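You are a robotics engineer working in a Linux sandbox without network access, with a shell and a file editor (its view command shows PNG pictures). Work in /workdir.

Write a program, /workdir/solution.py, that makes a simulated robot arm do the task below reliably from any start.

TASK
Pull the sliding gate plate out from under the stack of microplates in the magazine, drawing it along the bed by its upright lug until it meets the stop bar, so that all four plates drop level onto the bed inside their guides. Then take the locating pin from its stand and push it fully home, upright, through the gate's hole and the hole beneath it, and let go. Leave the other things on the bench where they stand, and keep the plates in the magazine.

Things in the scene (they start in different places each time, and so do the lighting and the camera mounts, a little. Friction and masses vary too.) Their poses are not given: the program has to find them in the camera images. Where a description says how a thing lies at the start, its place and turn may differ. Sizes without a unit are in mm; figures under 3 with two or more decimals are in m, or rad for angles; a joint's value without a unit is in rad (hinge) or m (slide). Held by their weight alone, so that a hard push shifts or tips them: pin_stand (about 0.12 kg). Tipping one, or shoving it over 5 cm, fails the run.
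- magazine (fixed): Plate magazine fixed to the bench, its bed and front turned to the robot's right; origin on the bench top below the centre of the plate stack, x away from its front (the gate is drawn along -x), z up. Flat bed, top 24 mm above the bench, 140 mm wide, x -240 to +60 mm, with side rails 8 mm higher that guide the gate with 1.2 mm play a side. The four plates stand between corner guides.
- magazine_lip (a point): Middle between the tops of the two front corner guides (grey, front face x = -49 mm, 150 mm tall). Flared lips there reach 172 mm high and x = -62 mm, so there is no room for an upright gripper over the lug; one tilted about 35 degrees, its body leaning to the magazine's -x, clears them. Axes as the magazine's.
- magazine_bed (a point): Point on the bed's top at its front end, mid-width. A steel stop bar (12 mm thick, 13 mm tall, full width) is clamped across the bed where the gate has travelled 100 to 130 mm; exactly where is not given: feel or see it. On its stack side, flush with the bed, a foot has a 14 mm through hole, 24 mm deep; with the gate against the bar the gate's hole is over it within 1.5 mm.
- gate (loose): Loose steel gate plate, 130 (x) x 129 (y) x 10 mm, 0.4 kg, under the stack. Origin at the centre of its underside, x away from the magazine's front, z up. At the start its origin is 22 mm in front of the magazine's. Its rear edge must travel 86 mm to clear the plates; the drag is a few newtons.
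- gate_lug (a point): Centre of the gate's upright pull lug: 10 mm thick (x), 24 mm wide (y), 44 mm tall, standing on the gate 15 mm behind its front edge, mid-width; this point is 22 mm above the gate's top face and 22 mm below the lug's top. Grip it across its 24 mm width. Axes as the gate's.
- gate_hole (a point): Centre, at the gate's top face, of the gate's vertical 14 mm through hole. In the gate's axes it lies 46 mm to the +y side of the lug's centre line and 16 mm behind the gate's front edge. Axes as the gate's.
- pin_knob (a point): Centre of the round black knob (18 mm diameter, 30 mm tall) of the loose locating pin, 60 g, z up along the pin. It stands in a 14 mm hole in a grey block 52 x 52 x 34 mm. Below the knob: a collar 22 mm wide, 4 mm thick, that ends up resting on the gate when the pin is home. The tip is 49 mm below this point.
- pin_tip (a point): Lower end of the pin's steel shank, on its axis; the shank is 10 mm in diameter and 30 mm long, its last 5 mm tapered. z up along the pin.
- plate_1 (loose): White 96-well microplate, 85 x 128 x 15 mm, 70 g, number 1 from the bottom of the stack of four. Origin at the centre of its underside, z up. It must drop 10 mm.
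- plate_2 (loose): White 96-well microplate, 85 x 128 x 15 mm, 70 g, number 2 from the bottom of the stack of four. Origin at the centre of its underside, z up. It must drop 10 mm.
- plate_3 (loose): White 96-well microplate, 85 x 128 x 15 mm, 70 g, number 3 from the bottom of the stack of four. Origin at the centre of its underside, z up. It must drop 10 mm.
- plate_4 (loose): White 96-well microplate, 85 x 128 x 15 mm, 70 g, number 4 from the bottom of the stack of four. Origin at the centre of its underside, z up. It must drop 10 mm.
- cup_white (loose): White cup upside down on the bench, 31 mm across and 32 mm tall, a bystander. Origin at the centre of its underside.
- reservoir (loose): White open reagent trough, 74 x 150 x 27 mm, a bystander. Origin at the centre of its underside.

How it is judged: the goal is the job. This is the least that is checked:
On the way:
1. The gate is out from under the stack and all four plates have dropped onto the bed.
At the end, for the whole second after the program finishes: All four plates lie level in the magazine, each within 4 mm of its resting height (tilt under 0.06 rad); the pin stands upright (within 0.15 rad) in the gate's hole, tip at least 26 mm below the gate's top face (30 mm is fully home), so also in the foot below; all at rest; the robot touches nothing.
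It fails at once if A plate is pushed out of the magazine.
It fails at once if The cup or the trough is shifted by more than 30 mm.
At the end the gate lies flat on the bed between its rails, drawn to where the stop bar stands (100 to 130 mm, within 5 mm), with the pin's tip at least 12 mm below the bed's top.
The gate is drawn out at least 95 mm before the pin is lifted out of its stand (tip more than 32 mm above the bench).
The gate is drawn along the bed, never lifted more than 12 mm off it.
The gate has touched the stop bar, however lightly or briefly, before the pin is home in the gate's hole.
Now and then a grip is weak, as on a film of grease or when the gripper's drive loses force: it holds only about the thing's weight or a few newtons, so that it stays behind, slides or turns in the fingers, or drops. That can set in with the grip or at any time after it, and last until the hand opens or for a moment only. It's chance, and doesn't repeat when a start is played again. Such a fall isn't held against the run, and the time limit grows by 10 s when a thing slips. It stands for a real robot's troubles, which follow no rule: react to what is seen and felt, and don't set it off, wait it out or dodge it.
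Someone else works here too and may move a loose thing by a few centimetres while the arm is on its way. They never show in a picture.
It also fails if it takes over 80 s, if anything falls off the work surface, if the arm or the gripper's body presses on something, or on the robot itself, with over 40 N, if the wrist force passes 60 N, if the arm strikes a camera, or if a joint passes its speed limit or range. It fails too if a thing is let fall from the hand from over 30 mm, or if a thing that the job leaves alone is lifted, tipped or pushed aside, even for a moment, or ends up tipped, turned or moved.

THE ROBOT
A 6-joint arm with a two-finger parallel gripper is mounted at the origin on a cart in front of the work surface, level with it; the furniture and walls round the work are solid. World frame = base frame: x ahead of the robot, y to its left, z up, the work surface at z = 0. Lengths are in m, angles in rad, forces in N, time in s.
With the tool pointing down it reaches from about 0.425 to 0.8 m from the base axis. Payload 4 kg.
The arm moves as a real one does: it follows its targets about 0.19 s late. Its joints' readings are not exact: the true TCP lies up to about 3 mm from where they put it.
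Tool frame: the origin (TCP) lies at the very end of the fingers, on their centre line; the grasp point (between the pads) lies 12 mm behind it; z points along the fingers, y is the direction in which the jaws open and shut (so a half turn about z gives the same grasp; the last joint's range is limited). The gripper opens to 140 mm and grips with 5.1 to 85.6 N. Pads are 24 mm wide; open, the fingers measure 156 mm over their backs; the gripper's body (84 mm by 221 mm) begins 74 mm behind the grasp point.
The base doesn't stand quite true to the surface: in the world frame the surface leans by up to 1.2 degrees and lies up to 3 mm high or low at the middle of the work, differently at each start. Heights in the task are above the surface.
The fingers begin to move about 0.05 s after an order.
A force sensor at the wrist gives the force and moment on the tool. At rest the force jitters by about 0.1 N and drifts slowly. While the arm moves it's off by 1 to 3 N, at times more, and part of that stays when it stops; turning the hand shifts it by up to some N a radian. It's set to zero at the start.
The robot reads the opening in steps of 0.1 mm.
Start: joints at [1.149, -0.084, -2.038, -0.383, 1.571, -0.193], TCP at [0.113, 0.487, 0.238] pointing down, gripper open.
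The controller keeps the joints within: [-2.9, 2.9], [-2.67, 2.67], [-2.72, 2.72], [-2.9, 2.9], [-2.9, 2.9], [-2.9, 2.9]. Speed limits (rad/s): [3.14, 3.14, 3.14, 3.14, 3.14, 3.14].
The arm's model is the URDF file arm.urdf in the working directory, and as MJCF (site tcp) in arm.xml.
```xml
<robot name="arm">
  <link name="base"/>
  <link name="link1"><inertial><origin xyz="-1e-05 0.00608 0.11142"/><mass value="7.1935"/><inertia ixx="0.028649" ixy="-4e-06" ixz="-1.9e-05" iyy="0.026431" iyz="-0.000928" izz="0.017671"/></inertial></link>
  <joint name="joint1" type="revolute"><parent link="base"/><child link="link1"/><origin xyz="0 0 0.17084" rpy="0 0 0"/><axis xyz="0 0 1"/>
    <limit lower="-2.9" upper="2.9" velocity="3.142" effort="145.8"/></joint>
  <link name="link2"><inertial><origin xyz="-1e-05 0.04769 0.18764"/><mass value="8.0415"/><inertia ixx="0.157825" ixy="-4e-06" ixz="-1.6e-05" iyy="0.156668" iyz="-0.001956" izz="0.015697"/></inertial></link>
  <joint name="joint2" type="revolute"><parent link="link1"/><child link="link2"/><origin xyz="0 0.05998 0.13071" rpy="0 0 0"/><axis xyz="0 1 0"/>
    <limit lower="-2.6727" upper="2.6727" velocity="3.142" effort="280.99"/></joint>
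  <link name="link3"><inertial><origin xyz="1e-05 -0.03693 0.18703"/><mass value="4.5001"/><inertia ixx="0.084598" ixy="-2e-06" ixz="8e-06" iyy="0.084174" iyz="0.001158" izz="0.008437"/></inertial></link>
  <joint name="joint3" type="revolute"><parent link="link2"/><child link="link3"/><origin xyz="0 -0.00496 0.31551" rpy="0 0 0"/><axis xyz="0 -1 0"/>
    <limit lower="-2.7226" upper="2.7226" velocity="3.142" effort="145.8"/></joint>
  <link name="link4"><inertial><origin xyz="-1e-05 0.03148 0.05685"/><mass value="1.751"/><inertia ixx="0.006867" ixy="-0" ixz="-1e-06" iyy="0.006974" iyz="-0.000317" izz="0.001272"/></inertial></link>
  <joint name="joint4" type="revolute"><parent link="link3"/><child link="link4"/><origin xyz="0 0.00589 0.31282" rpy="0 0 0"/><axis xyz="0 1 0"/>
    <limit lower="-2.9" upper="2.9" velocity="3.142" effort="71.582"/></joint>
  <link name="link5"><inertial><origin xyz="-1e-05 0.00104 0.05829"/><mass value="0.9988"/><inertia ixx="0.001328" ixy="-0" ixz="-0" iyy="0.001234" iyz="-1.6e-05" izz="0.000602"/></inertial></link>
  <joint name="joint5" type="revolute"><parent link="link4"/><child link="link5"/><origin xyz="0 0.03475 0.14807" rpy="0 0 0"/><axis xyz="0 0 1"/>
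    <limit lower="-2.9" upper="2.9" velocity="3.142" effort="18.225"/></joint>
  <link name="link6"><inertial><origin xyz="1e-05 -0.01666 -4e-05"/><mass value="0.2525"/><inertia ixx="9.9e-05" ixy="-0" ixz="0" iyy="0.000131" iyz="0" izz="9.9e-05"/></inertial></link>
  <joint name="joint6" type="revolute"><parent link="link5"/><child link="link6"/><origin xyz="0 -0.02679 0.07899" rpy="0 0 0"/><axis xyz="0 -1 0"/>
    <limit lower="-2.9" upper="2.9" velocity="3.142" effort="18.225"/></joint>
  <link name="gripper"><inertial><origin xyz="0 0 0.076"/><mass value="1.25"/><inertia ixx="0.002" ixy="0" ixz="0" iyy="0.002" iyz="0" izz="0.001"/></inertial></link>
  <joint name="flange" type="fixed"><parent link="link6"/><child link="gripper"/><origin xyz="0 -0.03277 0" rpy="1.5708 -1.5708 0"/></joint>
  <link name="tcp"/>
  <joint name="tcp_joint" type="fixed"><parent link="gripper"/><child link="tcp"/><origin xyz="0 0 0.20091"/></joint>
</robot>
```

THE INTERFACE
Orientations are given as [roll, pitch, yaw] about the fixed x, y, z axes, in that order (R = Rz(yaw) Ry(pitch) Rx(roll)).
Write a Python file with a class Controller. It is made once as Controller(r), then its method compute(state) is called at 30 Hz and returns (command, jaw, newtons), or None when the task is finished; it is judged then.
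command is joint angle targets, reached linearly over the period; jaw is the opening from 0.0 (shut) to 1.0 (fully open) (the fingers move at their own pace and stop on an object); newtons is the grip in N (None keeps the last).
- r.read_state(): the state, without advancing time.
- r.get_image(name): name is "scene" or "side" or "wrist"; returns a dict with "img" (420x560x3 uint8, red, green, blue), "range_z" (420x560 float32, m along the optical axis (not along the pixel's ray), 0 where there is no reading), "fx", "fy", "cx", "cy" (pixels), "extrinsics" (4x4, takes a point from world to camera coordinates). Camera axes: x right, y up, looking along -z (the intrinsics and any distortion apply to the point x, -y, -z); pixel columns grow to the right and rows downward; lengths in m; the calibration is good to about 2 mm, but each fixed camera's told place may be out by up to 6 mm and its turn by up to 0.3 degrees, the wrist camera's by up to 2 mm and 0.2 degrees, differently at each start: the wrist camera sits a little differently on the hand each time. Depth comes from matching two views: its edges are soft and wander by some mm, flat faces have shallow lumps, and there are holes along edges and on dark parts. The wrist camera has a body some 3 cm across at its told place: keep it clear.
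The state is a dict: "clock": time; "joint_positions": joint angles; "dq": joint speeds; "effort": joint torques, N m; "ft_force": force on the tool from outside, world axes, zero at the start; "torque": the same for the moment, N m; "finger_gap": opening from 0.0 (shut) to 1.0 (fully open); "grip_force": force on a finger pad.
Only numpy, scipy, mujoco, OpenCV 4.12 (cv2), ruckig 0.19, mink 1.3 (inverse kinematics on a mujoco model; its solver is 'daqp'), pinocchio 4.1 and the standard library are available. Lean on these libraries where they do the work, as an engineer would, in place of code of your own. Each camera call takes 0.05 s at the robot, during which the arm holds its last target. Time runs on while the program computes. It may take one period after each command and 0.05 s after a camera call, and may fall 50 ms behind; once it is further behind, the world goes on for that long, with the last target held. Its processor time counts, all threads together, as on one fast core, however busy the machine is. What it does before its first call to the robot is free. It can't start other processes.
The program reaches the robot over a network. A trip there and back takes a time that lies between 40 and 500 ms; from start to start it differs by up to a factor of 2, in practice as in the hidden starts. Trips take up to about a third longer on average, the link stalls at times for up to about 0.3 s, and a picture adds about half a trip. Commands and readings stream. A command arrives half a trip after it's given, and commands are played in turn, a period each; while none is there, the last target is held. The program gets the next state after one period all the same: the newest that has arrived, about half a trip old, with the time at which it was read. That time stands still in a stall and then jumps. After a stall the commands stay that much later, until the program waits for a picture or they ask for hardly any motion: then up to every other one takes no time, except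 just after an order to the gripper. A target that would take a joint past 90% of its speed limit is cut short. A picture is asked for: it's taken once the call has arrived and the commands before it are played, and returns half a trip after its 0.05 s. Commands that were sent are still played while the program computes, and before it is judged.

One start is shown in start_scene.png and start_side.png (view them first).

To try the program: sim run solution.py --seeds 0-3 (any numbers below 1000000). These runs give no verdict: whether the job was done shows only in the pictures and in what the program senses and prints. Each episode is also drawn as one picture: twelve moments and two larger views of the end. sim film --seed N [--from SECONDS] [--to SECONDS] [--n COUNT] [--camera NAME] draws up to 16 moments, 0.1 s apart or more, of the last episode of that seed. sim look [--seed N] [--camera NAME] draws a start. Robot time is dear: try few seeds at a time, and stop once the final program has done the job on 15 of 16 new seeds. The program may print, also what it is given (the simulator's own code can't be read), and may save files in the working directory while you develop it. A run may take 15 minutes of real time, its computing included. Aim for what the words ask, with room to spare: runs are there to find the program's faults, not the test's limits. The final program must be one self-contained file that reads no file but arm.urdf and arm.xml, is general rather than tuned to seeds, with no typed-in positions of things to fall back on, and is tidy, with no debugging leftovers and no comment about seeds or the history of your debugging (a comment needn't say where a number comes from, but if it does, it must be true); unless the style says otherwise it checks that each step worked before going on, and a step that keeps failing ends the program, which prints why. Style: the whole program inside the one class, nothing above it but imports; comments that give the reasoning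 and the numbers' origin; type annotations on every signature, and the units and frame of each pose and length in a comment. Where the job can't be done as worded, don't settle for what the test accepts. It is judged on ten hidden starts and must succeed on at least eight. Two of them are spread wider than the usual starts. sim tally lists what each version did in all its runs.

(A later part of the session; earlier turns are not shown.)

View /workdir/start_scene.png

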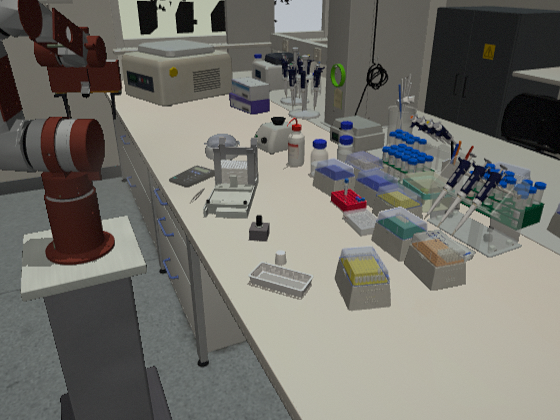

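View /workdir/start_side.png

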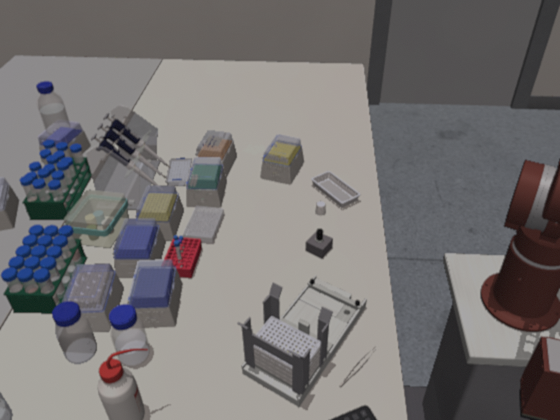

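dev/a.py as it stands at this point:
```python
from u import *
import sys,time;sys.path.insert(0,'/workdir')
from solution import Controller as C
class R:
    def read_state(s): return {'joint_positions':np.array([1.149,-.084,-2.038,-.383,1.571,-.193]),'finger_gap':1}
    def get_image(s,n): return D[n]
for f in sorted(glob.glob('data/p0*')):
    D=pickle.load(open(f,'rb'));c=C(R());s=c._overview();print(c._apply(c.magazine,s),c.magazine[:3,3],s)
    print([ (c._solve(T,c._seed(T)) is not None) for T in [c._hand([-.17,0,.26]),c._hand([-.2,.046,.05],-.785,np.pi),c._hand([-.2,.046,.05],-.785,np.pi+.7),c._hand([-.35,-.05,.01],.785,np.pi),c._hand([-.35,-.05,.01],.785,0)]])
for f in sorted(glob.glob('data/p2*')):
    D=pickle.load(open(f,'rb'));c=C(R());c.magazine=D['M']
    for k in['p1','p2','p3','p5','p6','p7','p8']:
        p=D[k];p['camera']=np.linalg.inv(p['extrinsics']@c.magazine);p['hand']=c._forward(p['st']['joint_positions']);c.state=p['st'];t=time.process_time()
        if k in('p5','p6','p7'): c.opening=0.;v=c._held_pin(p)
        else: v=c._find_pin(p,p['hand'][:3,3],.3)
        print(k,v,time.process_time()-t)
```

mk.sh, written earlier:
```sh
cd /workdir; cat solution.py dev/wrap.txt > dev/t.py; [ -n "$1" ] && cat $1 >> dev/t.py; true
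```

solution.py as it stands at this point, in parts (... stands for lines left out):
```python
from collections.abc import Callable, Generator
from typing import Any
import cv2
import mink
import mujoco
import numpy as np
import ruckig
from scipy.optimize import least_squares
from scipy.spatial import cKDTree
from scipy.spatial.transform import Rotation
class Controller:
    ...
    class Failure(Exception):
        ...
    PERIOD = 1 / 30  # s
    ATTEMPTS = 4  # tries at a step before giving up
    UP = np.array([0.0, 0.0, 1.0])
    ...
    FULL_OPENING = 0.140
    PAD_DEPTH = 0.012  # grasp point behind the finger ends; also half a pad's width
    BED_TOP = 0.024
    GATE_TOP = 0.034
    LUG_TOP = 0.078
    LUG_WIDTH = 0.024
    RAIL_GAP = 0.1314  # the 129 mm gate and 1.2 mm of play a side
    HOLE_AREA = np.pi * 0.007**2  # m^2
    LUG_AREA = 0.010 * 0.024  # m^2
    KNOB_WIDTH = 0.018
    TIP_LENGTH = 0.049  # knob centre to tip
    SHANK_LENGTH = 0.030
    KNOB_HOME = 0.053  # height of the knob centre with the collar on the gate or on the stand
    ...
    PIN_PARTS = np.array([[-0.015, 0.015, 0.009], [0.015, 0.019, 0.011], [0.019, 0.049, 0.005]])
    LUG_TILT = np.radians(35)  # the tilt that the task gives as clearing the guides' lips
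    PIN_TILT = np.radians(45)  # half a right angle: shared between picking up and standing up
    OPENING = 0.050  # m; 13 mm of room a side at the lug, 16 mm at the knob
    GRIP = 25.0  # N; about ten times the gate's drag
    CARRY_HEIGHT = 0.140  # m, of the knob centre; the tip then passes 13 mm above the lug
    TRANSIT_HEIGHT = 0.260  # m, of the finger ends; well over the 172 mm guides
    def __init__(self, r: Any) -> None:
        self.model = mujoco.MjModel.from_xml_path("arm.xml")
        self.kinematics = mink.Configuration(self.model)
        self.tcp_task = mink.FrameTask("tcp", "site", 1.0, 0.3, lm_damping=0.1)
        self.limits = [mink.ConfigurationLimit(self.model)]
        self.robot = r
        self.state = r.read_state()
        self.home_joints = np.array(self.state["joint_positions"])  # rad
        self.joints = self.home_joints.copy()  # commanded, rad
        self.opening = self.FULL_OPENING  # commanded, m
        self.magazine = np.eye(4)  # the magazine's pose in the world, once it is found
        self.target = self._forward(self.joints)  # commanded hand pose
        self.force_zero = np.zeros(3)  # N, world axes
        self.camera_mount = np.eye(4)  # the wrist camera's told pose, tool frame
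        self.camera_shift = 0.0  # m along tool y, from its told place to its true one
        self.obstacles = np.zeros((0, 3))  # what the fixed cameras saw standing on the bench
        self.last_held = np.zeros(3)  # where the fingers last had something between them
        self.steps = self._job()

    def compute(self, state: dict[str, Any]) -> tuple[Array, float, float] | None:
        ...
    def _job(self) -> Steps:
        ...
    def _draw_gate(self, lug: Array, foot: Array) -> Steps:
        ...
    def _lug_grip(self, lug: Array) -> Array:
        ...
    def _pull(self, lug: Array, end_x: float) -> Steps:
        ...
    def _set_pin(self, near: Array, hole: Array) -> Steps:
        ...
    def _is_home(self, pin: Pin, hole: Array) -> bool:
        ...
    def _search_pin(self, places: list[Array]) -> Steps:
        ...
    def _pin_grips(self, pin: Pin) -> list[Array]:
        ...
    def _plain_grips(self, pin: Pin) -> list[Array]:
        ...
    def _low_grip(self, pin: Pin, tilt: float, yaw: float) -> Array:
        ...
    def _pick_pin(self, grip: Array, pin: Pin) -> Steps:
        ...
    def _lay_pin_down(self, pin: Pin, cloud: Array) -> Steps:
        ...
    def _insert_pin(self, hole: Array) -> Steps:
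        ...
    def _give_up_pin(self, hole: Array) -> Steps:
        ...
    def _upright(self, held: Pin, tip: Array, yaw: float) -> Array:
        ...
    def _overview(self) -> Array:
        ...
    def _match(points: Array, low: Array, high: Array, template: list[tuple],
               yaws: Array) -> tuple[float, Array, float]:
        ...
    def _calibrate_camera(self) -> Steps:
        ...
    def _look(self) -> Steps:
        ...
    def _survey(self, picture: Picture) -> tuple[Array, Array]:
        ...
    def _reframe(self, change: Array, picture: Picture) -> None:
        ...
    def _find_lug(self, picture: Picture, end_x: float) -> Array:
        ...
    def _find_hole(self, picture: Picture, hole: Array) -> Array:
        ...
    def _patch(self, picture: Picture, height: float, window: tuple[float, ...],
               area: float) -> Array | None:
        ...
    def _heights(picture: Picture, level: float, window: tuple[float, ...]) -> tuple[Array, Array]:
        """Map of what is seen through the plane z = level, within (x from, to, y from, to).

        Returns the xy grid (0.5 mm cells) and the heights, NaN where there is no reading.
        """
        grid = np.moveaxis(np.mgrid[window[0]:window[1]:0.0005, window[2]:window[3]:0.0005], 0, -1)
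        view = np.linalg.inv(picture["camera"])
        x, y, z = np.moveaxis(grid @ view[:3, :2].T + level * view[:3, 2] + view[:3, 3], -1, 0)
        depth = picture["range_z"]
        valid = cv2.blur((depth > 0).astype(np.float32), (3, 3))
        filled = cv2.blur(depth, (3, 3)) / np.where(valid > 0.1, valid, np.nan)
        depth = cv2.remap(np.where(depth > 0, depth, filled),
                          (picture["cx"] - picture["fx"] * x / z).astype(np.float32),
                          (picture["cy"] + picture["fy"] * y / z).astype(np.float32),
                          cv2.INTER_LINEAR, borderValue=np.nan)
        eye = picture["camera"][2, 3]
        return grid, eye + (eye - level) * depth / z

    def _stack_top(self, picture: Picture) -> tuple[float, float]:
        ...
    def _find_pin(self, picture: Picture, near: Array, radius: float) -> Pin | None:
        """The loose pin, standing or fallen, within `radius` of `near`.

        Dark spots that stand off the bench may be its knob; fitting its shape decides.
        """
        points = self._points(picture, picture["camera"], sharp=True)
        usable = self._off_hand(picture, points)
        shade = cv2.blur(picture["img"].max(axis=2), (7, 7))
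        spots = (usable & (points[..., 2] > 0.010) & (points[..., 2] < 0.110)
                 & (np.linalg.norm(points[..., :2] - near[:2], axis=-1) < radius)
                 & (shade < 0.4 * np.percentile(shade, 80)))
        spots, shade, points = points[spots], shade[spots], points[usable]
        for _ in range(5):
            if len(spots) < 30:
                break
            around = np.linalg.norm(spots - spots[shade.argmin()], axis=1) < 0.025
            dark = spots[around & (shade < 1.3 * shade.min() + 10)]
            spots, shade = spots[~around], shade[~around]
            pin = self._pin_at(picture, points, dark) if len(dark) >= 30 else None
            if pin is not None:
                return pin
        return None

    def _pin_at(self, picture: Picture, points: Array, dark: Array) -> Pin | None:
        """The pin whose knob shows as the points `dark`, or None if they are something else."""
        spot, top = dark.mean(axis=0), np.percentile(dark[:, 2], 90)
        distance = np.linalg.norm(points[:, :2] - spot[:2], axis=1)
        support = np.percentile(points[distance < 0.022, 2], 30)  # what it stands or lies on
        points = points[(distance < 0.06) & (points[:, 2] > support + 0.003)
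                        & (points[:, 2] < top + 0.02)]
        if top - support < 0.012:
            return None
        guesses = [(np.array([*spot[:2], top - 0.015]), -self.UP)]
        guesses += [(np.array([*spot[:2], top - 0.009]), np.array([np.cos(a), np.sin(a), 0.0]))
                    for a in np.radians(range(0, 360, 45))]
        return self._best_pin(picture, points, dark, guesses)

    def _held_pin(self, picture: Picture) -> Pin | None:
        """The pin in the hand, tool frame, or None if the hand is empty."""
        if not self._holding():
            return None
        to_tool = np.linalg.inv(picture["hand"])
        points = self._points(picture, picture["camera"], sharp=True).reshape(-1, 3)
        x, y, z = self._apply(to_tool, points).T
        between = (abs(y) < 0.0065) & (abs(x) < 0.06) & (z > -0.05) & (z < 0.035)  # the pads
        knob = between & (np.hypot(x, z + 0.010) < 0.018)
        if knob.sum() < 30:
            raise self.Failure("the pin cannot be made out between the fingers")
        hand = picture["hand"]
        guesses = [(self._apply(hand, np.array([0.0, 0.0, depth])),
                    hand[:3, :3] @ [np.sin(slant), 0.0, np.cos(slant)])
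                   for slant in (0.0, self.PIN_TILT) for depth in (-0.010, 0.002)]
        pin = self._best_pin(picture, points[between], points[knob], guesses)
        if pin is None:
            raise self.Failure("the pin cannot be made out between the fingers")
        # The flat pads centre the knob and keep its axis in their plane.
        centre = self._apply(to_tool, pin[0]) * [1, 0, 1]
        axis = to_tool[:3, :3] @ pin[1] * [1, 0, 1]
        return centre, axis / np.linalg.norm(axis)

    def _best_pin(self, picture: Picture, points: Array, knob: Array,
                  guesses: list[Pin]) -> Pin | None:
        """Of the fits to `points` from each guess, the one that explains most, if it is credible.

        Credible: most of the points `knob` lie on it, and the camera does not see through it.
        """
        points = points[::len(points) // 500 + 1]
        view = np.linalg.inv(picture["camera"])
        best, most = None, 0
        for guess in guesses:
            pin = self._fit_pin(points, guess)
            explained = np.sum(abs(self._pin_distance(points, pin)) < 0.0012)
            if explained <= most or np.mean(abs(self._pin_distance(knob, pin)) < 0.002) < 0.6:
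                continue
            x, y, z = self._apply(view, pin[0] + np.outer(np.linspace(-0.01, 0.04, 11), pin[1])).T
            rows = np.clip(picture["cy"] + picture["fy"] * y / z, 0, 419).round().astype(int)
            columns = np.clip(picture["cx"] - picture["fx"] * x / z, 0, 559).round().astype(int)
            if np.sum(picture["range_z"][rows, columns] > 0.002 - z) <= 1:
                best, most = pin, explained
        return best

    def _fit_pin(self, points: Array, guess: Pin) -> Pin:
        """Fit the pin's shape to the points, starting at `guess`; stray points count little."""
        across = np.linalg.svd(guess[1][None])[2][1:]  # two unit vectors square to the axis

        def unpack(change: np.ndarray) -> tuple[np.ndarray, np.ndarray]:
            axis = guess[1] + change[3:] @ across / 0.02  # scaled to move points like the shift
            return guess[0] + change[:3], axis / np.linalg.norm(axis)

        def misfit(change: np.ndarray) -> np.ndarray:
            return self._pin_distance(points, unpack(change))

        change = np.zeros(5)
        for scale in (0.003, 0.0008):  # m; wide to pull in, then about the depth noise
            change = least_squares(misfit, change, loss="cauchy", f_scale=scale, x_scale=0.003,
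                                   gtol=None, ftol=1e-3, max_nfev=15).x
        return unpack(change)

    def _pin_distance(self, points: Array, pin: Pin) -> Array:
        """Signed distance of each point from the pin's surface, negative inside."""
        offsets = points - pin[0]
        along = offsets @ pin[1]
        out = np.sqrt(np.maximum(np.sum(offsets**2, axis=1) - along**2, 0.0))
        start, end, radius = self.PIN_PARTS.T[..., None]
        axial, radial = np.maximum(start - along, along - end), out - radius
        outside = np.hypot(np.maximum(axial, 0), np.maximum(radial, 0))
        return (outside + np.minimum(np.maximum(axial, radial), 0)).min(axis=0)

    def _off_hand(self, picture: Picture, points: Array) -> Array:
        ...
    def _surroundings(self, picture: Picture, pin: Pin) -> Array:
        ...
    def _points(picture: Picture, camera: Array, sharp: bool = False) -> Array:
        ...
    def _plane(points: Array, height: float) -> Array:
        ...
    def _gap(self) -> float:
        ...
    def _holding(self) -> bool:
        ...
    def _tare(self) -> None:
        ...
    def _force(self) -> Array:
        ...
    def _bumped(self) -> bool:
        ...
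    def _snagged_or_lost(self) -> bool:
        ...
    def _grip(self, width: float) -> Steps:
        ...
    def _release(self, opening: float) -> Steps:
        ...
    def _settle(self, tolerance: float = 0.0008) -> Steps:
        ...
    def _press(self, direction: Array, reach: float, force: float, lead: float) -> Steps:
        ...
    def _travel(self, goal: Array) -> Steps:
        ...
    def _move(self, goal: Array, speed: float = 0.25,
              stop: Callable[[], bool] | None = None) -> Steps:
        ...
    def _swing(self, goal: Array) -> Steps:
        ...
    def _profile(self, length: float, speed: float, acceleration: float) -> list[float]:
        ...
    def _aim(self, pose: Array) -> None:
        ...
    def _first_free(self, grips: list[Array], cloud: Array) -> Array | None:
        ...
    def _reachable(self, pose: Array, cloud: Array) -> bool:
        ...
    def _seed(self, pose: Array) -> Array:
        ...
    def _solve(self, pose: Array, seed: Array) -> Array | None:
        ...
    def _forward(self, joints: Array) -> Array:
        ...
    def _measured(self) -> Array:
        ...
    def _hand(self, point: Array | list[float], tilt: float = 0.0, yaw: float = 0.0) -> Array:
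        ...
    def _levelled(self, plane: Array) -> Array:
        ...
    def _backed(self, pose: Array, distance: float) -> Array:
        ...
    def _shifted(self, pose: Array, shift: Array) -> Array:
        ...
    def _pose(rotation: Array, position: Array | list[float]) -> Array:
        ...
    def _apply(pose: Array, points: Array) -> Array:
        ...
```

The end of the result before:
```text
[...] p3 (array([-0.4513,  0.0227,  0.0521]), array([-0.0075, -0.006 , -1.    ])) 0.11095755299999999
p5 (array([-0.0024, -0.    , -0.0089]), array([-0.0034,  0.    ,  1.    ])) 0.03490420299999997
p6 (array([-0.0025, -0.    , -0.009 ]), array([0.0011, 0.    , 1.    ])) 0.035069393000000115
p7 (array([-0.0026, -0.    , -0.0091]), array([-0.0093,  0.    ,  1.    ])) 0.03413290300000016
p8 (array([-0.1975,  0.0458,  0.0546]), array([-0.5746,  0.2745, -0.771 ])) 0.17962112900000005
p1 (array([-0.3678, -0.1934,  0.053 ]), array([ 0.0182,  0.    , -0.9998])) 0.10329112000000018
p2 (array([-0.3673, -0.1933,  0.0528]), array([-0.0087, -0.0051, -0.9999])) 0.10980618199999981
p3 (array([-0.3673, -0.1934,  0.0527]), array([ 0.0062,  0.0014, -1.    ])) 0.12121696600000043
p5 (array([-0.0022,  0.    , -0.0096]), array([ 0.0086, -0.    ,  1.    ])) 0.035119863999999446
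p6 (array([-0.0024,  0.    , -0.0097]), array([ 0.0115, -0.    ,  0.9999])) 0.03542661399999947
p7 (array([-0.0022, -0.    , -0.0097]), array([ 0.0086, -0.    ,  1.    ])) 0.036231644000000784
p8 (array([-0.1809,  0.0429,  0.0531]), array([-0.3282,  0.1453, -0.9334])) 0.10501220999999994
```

```bash
cd /workdir; python3 - <<'E'
s=open('solution.py').read()
old=s[s.index("        points = points[::len(points) // 500 + 1]\n"):s.index("            x, y, z = self._apply(view, pin[0] + np.outer")]
new='''        view = np.linalg.inv(picture["camera"])
        best, most = None, 0
        for pin in guesses:
            # First take in only what is near the guess, then only what is near the fit.
            for reach, scale in ((0.007, 0.002), (0.003, 0.0008)):  # m; 0.8 mm: the depth noise
                close = points[self._pin_distance(points, pin) < reach]
                if len(close) >= 30:
                    pin = self._fit_pin(close[::len(close) // 400 + 1], pin, scale)
            on_knob = abs(self._pin_distance(knob, pin)) < 0.0012
            explained = np.sum(abs(self._pin_distance(points, pin)) < 0.0012) + 2 * on_knob.sum()
            if explained <= most or on_knob.mean() < 0.55:
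                continue
'''
s=s.replace(old,new)
s=s.replace('''    def _fit_pin(self, points: Array, guess: Pin) -> Pin:
        """Fit the pin's shape to the points, starting at `guess`; stray points count little."""''','''    def _fit_pin(self, points: Array, guess: Pin, scale: float) -> Pin:
        """Fit the pin's shape to the points; those over `scale` (m) off it count little."""''')
old=s[s.index("        change = np.zeros(5)\n"):s.index("    def _pin_distance")]
s=s.replace(old,'''        return unpack(least_squares(misfit, np.zeros(5), loss="cauchy", f_scale=scale,
                                    x_scale=0.003, gtol=None, ftol=1e-3, max_nfev=15).x)

''')
s=s.replace("        self.last_held = np.zeros(3)","        self.bench = np.zeros((0, 3))  # where they saw bare bench\n        self.last_held = np.zeros(3)")
open('solution.py','w').write(s)
E
OMP_NUM_THREADS=1 OPENBLAS_NUM_THREADS=1 python3 dev/a.py | tail -14
```

```text
p1 (array([-0.4517,  0.0234,  0.0524]), array([ 0.0147, -0.0237, -0.9996])) 0.11369953400000021
p2 (array([-0.4513,  0.0226,  0.0522]), array([ 0.0032, -0.0101, -0.9999])) 0.11293708300000027
p3 (array([-0.4513,  0.0227,  0.0521]), array([-0.0095, -0.0037, -0.9999])) 0.11658577499999989
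p5 (array([-0.0024, -0.    , -0.0089]), array([-0.0064, -0.    ,  1.    ])) 0.03658871500000016
p6 (array([-0.0025, -0.    , -0.0091]), array([0.0105, 0.    , 0.9999])) 0.03691730400000015
p7 (array([-0.0025, -0.    , -0.0091]), array([-0.0003, -0.    ,  1.    ])) 0.04126267600000011
p8 (array([-0.2173,  0.0602,  0.0314]), array([ 0.08  ,  0.041 , -0.9959])) 0.10061416899999998
p1 (array([-0.3678, -0.1935,  0.0529]), array([ 0.0222,  0.0374, -0.9991])) 0.10668599100000042
p2 (array([-0.3673, -0.1932,  0.0528]), array([-0.0022, -0.0144, -0.9999])) 0.109506192
p3 (array([-0.3673, -0.1935,  0.0526]), array([ 0.0065, -0.0024, -1.    ])) 0.12102082699999972
p5 (array([-0.0021,  0.    , -0.0095]), array([0.0117, 0.    , 0.9999])) 0.042076046000000034
p6 (array([-0.0024,  0.    , -0.0098]), array([ 0.0103, -0.    ,  0.9999])) 0.038202215000000095
p7 (array([-0.0022, -0.    , -0.0098]), array([ 0.0108, -0.    ,  0.9999])) 0.03728602500000022
p8 (array([-0.1778,  0.0445,  0.0526]), array([-0.0087, -0.0077, -0.9999])) 0.10509069999999987
```

```bash
cd /workdir; python3 - <<'E'
s=open('solution.py').read()
old=s[s.index("        shade = cv2.blur(picture"):s.index("    def _pin_at")]
new='''        pixel = (picture["camera"][2, 3] - 0.03) / picture["fx"]  # m across, near the bench
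        shade = picture["img"].max(axis=2).astype(np.float32)
        # Averaged over 14 mm, the knob stays black but the stop bar's small black screws do not.
        broad = cv2.blur(shade, (round(0.014 / pixel),) * 2)
        spots = (usable & (points[..., 2] > 0.010) & (points[..., 2] < 0.110)
                 & (np.linalg.norm(points[..., :2] - near[:2], axis=-1) < radius)
                 & (shade < 0.4 * np.percentile(shade, 80)))
        spots, shade, broad, points = points[spots], shade[spots], broad[spots], points[usable]
        for _ in range(6):
            if len(spots) < 30:
                break
            darkest = broad.argmin()
            around = np.linalg.norm(spots - spots[darkest], axis=1) < 0.022
            dark = spots[around & (shade < 1.2 * broad[darkest] + 8)]
            spots, shade, broad = spots[~around], shade[~around], broad[~around]
            if len(dark) * pixel**2 > 160e-6:  # m^2; the knob's end alone is 254 mm^2
                pin = self._pin_at(picture, points, dark)
                if pin is not None:
                    return pin
        return None

'''
s=s.replace(old,new)
open('solution.py','w').write(s)
E
OMP_NUM_THREADS=1 OPENBLAS_NUM_THREADS=1 python3 dev/a.py | tail -14; sh dev/mk.sh; sim run dev/t.py --seeds 0-3
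```

```text
p1 (array([-0.4518,  0.0235,  0.0524]), array([ 0.0162, -0.0205, -0.9997])) 0.10095287900000027
p2 (array([-0.4513,  0.0226,  0.0522]), array([ 0.0029, -0.01  , -0.9999])) 0.11440164399999997
p3 (array([-0.4513,  0.0227,  0.0521]), array([-0.0106, -0.0045, -0.9999])) 0.1198946559999996
p5 (array([-0.0024, -0.    , -0.0089]), array([-0.0064, -0.    ,  1.    ])) 0.036328004000000025
p6 (array([-0.0025, -0.    , -0.0091]), array([0.0105, 0.    , 0.9999])) 0.036533104000000094
p7 (array([-0.0025, -0.    , -0.0091]), array([-0.0003, -0.    ,  1.    ])) 0.04068728599999982
p8 (array([-0.1945,  0.0466,  0.0527]), array([ 0.0083, -0.0045, -1.    ])) 0.10081649799999992
p1 (array([-0.3678, -0.1935,  0.0529]), array([ 0.0221,  0.0373, -0.9991])) 0.11095851299999993
p2 (array([-0.3673, -0.1932,  0.0528]), array([-0.0022, -0.0144, -0.9999])) 0.10453674000000035
p3 (array([-0.3673, -0.1935,  0.0526]), array([ 0.0065, -0.0024, -1.    ])) 0.12212445699999996
p5 (array([-0.0021,  0.    , -0.0095]), array([0.0117, 0.    , 0.9999])) 0.03973458499999971
p6 (array([-0.0024,  0.    , -0.0098]), array([ 0.0103, -0.    ,  0.9999])) 0.03836376499999972
p7 (array([-0.0022, -0.    , -0.0098]), array([ 0.0108, -0.    ,  0.9999])) 0.0371978740000003
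p8 (array([-0.1778,  0.0445,  0.0526]), array([-0.0087, -0.0077, -0.9999])) 0.10555512100000009
seed 0: ran (36.01 s, 0.64 s of it while the program computed)
  peaks (forces smoothed over 0.04 s; joint_speed as a share of its limit): {'wrist_N': 14.74, 'joint_speed': 0.32}
  printed:
    4.7 _find_lug [-73.9  -0.2  77.6] (0.00)
    4.7 _survey [-177.1   45.6   23.6] [-73.9  -0.2  77.6] (0.02)
    6.2 _find_lug [-74.4  -0.7  75.9] (0.00)
    6.2 _stack_top 88.8 2.9 (0.01)
    8.1 _grip True [-67.6  -0.9  44.4] gap 23.8 shift -0.1
    11.8 _press True [-173.4    0.7   44.3] gap 23.8 shift -0.1
    14.1 _find_lug [-180.     1.1   76.1] (0.00)
    14.1 _stack_top 79.0 5.3 (0.01)
    16.4 _find_pin [-367.4 -193.3   52.8] [  32.     9.8 -999.4] (0.08)
    17.7 _find_pin [-367.4 -193.9   52.8] [  10.5   15.6 -999.8] (0.11)
    20.0 _grip True [-367.4 -194.2   43.1] gap 17.3 shift -0.1
    22.1 _held_pin [ 0.3  0.  -9.7] [   4.1   -0.  1000. ] (0.05)
    24.6 _find_hole [-177.1   46.9   33.7] (0.00)
    24.6 _held_pin [ 0.4 -0.  -9.7] [ 20.8  -0.  999.8] (0.04)
    26.0 _held_pin [ 0.4 -0.  -9.7] [   2.   -0. 1000.] (0.04)
    32.4 _press True [-177.2   45.6   42.6] gap 17.3 shift -0.1
    34.6 _find_pin [-177.5   46.6   52.7] [  19.9   -6.6 -999.8] (0.09)
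    Done: the plates are down and the pin is home.
    data/r_1799221846902.pkl
seed 1: ran (34.96 s, 0.62 s of it while the program computed)
  peaks (forces smoothed over 0.04 s; joint_speed as a share of its limit): {'wrist_N': 12.37, 'joint_speed': 0.35}
  printed:
    4.5 _find_lug [-73.5   0.1  77.7] (0.00)
    4.5 _survey [-190.6   45.4   23.6] [-73.5   0.1  77.7] (0.02)
    6.1 _find_lug [-73.8  -0.4  76.3] (0.00)
    6.1 _stack_top 89.2 2.6 (0.01)
    7.9 _grip True [-66.9  -0.6  44.7] gap 23.8 shift 1.8
    12.0 _press True [-187.8    0.7   44.8] gap 23.8 shift 1.8
    14.2 _find_lug [-194.2    0.4   76.5] (0.00)
    14.2 _stack_top 79.2 3.9 (0.01)
    16.6 _find_pin [-451.2   23.8   52.5] [  12.6    3.7 -999.9] (0.10)
    17.9 _find_pin [-451.5   22.9   52.3] [    3.1     5.6 -1000. ] (0.10)
    20.2 _grip True [-451.5   22.7   42.5] gap 17.3 shift 1.8
    22.4 _held_pin [ 0.2 -0.  -9.6] [-13.9  -0.  999.9] (0.04)
    24.4 _find_hole [-192.5   46.8   33.8] (0.00)
    24.4 _held_pin [ 0.1 -0.  -9.7] [-19.6  -0.  999.8] (0.04)
    25.8 _held_pin [ 0.2 -0.  -9.7] [-11.9   0.  999.9] (0.05)
    31.5 _press True [-192.6   45.8   42.9] gap 17.3 shift 1.8
    33.6 _find_pin [-192.6   47.3   52.8] [  21.6    1.6 -999.8] (0.10)
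    Done: the plates are down and the pin is home.
    data/r_1799221847509.pkl
seed 2: ran (36.1 s, 0.62 s of it while the program computed)
  peaks (forces smoothed over 0.04 s; joint_speed as a share of its limit): {'wrist_N': 16.87, 'joint_speed': 0.33}
  printed:
    4.7 _find_lug [-75.9   0.1  77.5] (0.01)
    4.7 _survey [-185.5   45.7   23.6] [-75.9   0.1  77.5] (0.03)
    6.5 _find_lug [-75.6  -0.2  75.9] (0.00)
    6.5 _stack_top 88.7 1.9 (0.01)
    8.3 _grip True [-68.8  -0.4  44.4] gap 23.8 shift 0.2
    12.1 _press True [-180.9    1.    44.4] gap 23.8 shift 0.2
    14.4 _find_lug [-187.7    0.4   76.1] (0.00)
    14.4 _stack_top 78.9 4.4 (0.01)
    16.3 _find_pin [-300.3 -132.1   52.3] [  23.4    8.4 -999.7] (0.10)
    18.6 _find_pin [-299.6 -130.7   52.3] [ 1.650e+01  1.000e-01 -9.999e+02] (0.12)
    21.0 _grip True [-299.6 -130.8   42.6] gap 17.3 shift 0.2
    23.2 _held_pin [ 0.1 -0.  -9.8] [  -7.1   -0.  1000. ] (0.03)
    25.2 _find_hole [-186.1   47.2   33.9] (0.00)
    25.2 _held_pin [ 0.  -0.  -9.7] [   4.1    0.  1000. ] (0.04)
    26.7 _held_pin [ 0.1 -0.  -9.6] [   1.5   -0.  1000. ] (0.04)
    32.6 _press True [-185.8   46.4   42.8] gap 17.3 shift 0.2
    34.7 _find_pin [-186.4   47.1   52.9] [  20.3    5.  -999.8] (0.09)
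    Done: the plates are down and the pin is home.
    data/r_1799221848704.pkl
seed 3: ran (36.43 s, 0.6 s of it while the program computed)
  peaks (forces smoothed over 0.04 s; joint_speed as a share of its limit): {'wrist_N': 14.66, 'joint_speed': 0.32}
  printed:
    4.6 _find_lug [-72.7  -0.4  77.7] (0.00)
    4.6 _survey [-197.2   44.1   23.6] [-72.7  -0.4  77.7] (0.02)
    6.2 _find_lug [-73.3  -0.5  76.7] (0.00)
    6.2 _stack_top 89.6 1.8 (0.01)
    8.1 _grip True [-66.5  -0.7  45.1] gap 23.8 shift 0.4
    12.4 _press True [-193.9    0.6   45.1] gap 23.8 shift 0.4
    14.7 _find_lug [-200.6    0.3   76.7] (0.00)
    14.7 _stack_top 79.7 4.4 (0.01)
    17.5 _find_pin [-516.5   59.4   51.8] [  23.1    7.7 -999.7] (0.09)
    18.9 _find_pin [-516.7   59.1   51.8] [    4.5    -8.1 -1000. ] (0.10)
    21.1 _grip True [-516.8   59.    42. ] gap 17.3 shift 0.4
    23.3 _held_pin [ 0.2 -0.  -9.7] [  -5.    0. 1000.] (0.04)
    25.6 _find_hole [-197.5   46.7   33.7] (0.00)
    25.6 _held_pin [ 0.2 -0.  -9.8] [  -5.9   -0.  1000. ] (0.04)
    27.1 _held_pin [ 0.1 -0.  -9.7] [  -6.5    0.  1000. ] (0.04)
    32.9 _press True [-197.5   45.8   42.8] gap 17.3 shift 0.4
    35.0 _find_pin [-197.6   47.1   52.6] [-2.000e-01 -2.240e+01 -9.998e+02] (0.08)
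    Done: the plates are down and the pin is home.
    data/r_1799221849160.pkl
seed 0 drawn, picture: /workdir/pics/film_15_0.png
seed 1 drawn, picture: /workdir/pics/film_15_1.png
seed 2 drawn, picture: /workdir/pics/film_15_2.png
seed 3 drawn, picture: /workdir/pics/film_15_3.png
4 run
```

View /workdir/pics/film_15_0.png

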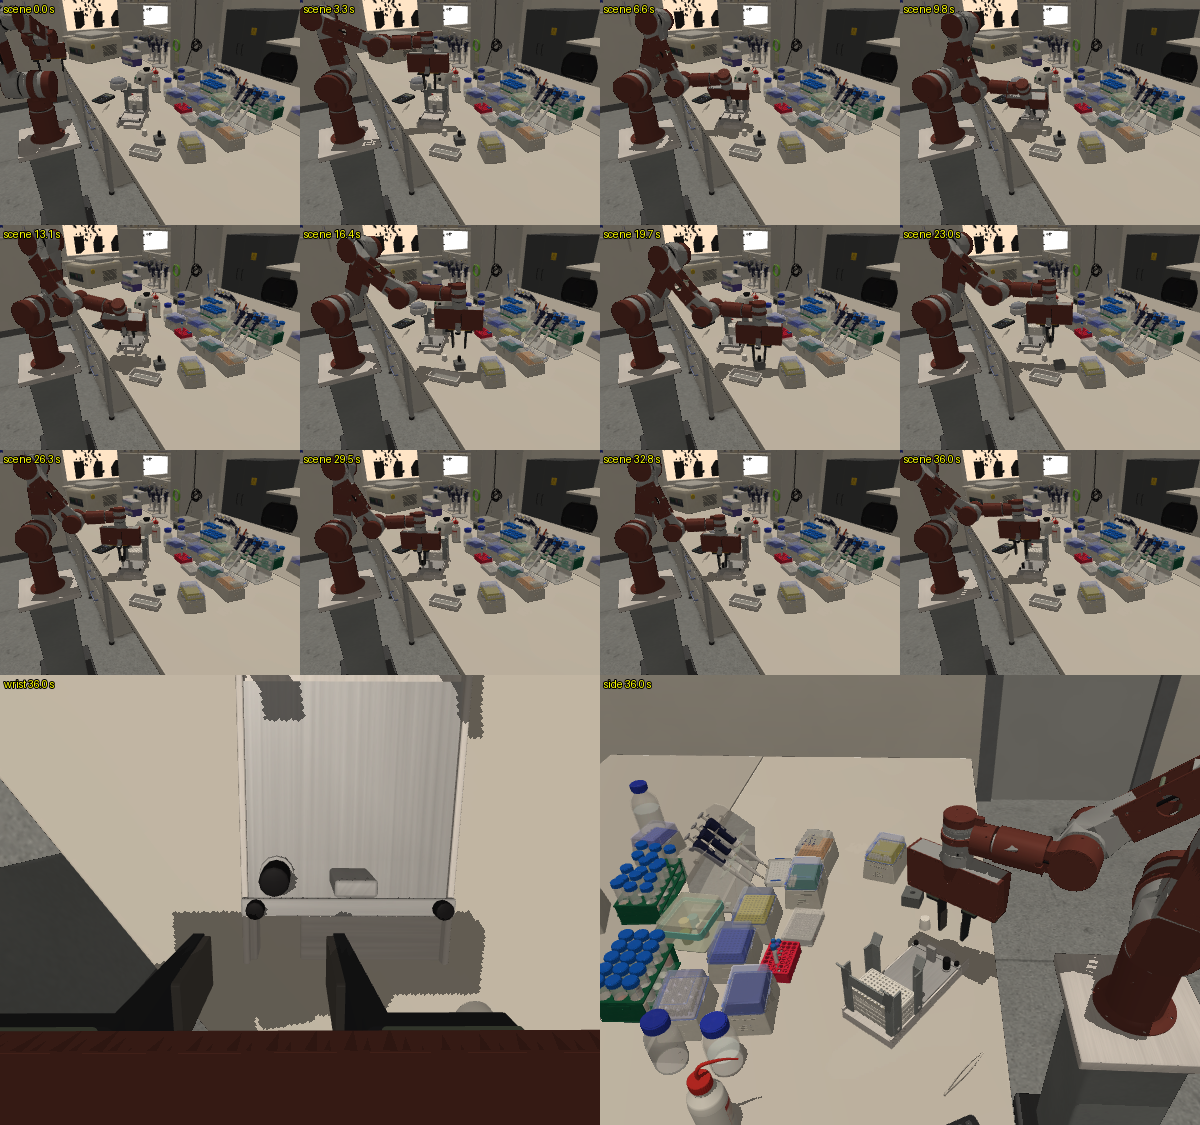

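```bash
cd /workdir; python3 - <<'E'
s=open('solution.py').read()
s=s.replace('''        axis = to_tool[:3, :3] @ pin[1] * [1, 0, 1]
''','''        axis = to_tool[:3, :3] @ pin[1] * [1, 0, 1]
        if abs(axis[0]) < 0.025:  # a slant within the fit's own scatter is no slant
            axis[0] = 0.0
''')
open('solution.py','w').write(s)
E
cat > dev/drop.txt <<'E'
def _inj(s,out):
    if not hasattr(s,'frac'):
        s.rng=np.random.default_rng(int(abs(s.magazine[0,3])*1e6)); s.frac=s.rng.uniform(0,1.);s.p0=None
    p=s._measured()[:3,3]
    if not s.dropped and s._holding() and s._gap()<.02 and p[2]>.11:
        if s.p0 is None:s.p0=p
        h=np.array([-.2,.046])
        if np.linalg.norm(p[:2]-s.p0[:2])>s.frac*np.linalg.norm(h-s.p0[:2]):
            s.dropped=True;s.drop=6;print('DROP at',p,s.state['clock'])
    if s.drop>0:
        s.drop-=1;return out[0],.15,out[2]
    return out
Controller.inject=_inj
E
sh dev/mk.sh dev/drop.txt; sim run dev/t.py --seeds 4-7 | grep -v -e _lug -e _stack -e _survey
```

```text
seed 4: ran (32.86 s, 0.62 s of it while the program computed)
  peaks (forces smoothed over 0.04 s; joint_speed as a share of its limit): {'wrist_N': 15.94, 'joint_speed': 0.4}
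  printed:
    8.6 _grip True [-59.4  -1.1  45.8] gap 23.8 shift 0.6
    12.5 _press True [-171.4    0.5   45.9] gap 23.8 shift 0.6
    17.6 _find_pin [-391.9 -254.    52.6] [   2.   -32.9 -999.5] (0.09)
    18.9 _find_pin [-391.8 -253.9   52.7] [  15.8   -5.3 -999.9] (0.11)
    21.1 _grip True [-391.8 -254.1   42.9] gap 17.3 shift 0.6
    23.4 _held_pin [ 0.2 -0.  -9.9] [   0.   -0. 1000.] (0.04)
    DROP at [-0.34712145 -0.18983633  0.13130521] 24.1917
    26.1 _find_hole [-176.7   46.1   34. ] (0.00)
    26.1 _held_pin None (0.00)
    29.7 _find_pin None (0.03)
    31.4 _find_pin [-253.1  -30.3    9.3] [-393.5 -917.5   58.4] (0.10)
    Stopped: there is no room to grip the pin where it lies.
    data/r_1799221913855.pkl
seed 5: ran (6.33 s, 0.45 s of it while the program computed)
  peaks (forces smoothed over 0.04 s; joint_speed as a share of its limit): {'wrist_N': 2.81, 'joint_speed': 0.32}
  printed:
    Stopped: the hole in the stop bar's foot is not to be seen.
    data/r_1799221881765.pkl
seed 6: ran (28.54 s, 0.62 s of it while the program computed)
  peaks (forces smoothed over 0.04 s; joint_speed as a share of its limit): {'wrist_N': 15.4, 'joint_speed': 0.32}
  printed:
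    8.1 _grip True [-71.2  -1.2  44.8] gap 23.8 shift -0.1
    11.9 _press True [-171.8    1.    44.7] gap 23.8 shift -0.1
    16.5 _find_pin [-360.4  -62.2   52.3] [  14.8    8.6 -999.9] (0.11)
    17.9 _find_pin [-360.4  -62.2   52.2] [  10.9   -6.1 -999.9] (0.10)
    20.1 _grip True [-360.5  -62.4   42.4] gap 17.3 shift -0.1
    22.4 _held_pin [ 0.1 -0.  -9.7] [   0.   -0. 1000.] (0.04)
    DROP at [-0.28881108 -0.01910462  0.13060111] 23.1417
    24.2 _find_hole [-174.8   46.7   33.8] (0.00)
    24.2 _held_pin None (0.00)
    27.1 _find_pin [-237.5   50.4    9.4] [-961.   268.9   64.8] (0.11)
    Stopped: there is no room to grip the pin where it lies.
    data/r_1799221913293.pkl
seed 7: ran (30.06 s, 0.64 s of it while the program computed)
  peaks (forces smoothed over 0.04 s; joint_speed as a share of its limit): {'wrist_N': 17.57, 'joint_speed': 0.34}
  printed:
    8.0 _grip True [-64.5  -0.3  45. ] gap 23.8 shift 1.2
    12.2 _press True [-185.9    1.    45.7] gap 23.8 shift 1.2
    16.5 _find_pin [-367.7  -56.9   52.2] [  18.3   -6.  -999.8] (0.09)
    17.8 _find_pin [-367.6  -56.7   52.1] [  18.   -11.  -999.8] (0.11)
    20.0 _grip True [-367.6  -56.9   42.4] gap 17.3 shift 1.2
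    22.2 _held_pin [ 0.3 -0.  -9.8] [   0.    0. 1000.] (0.04)
    DROP at [-0.32176764 -0.02925958  0.13020457] 22.9833
    24.2 _find_hole [-190.2   46.8   33.9] (0.00)
    24.2 _held_pin None (0.00)
    27.0 _find_pin None (0.03)
    28.6 _find_pin [-286.4  129.5    9.5] [-997.2  -33.4   67.1] (0.11)
    Stopped: there is no room to grip the pin where it lies.
    data/r_1799221915536.pkl
seed 4 drawn, picture: /workdir/pics/film_19_4.png
seed 5 drawn, picture: /workdir/pics/film_19_5.png
seed 6 drawn, picture: /workdir/pics/film_19_6.png
seed 7 drawn, picture: /workdir/pics/film_19_7.png
4 run
```

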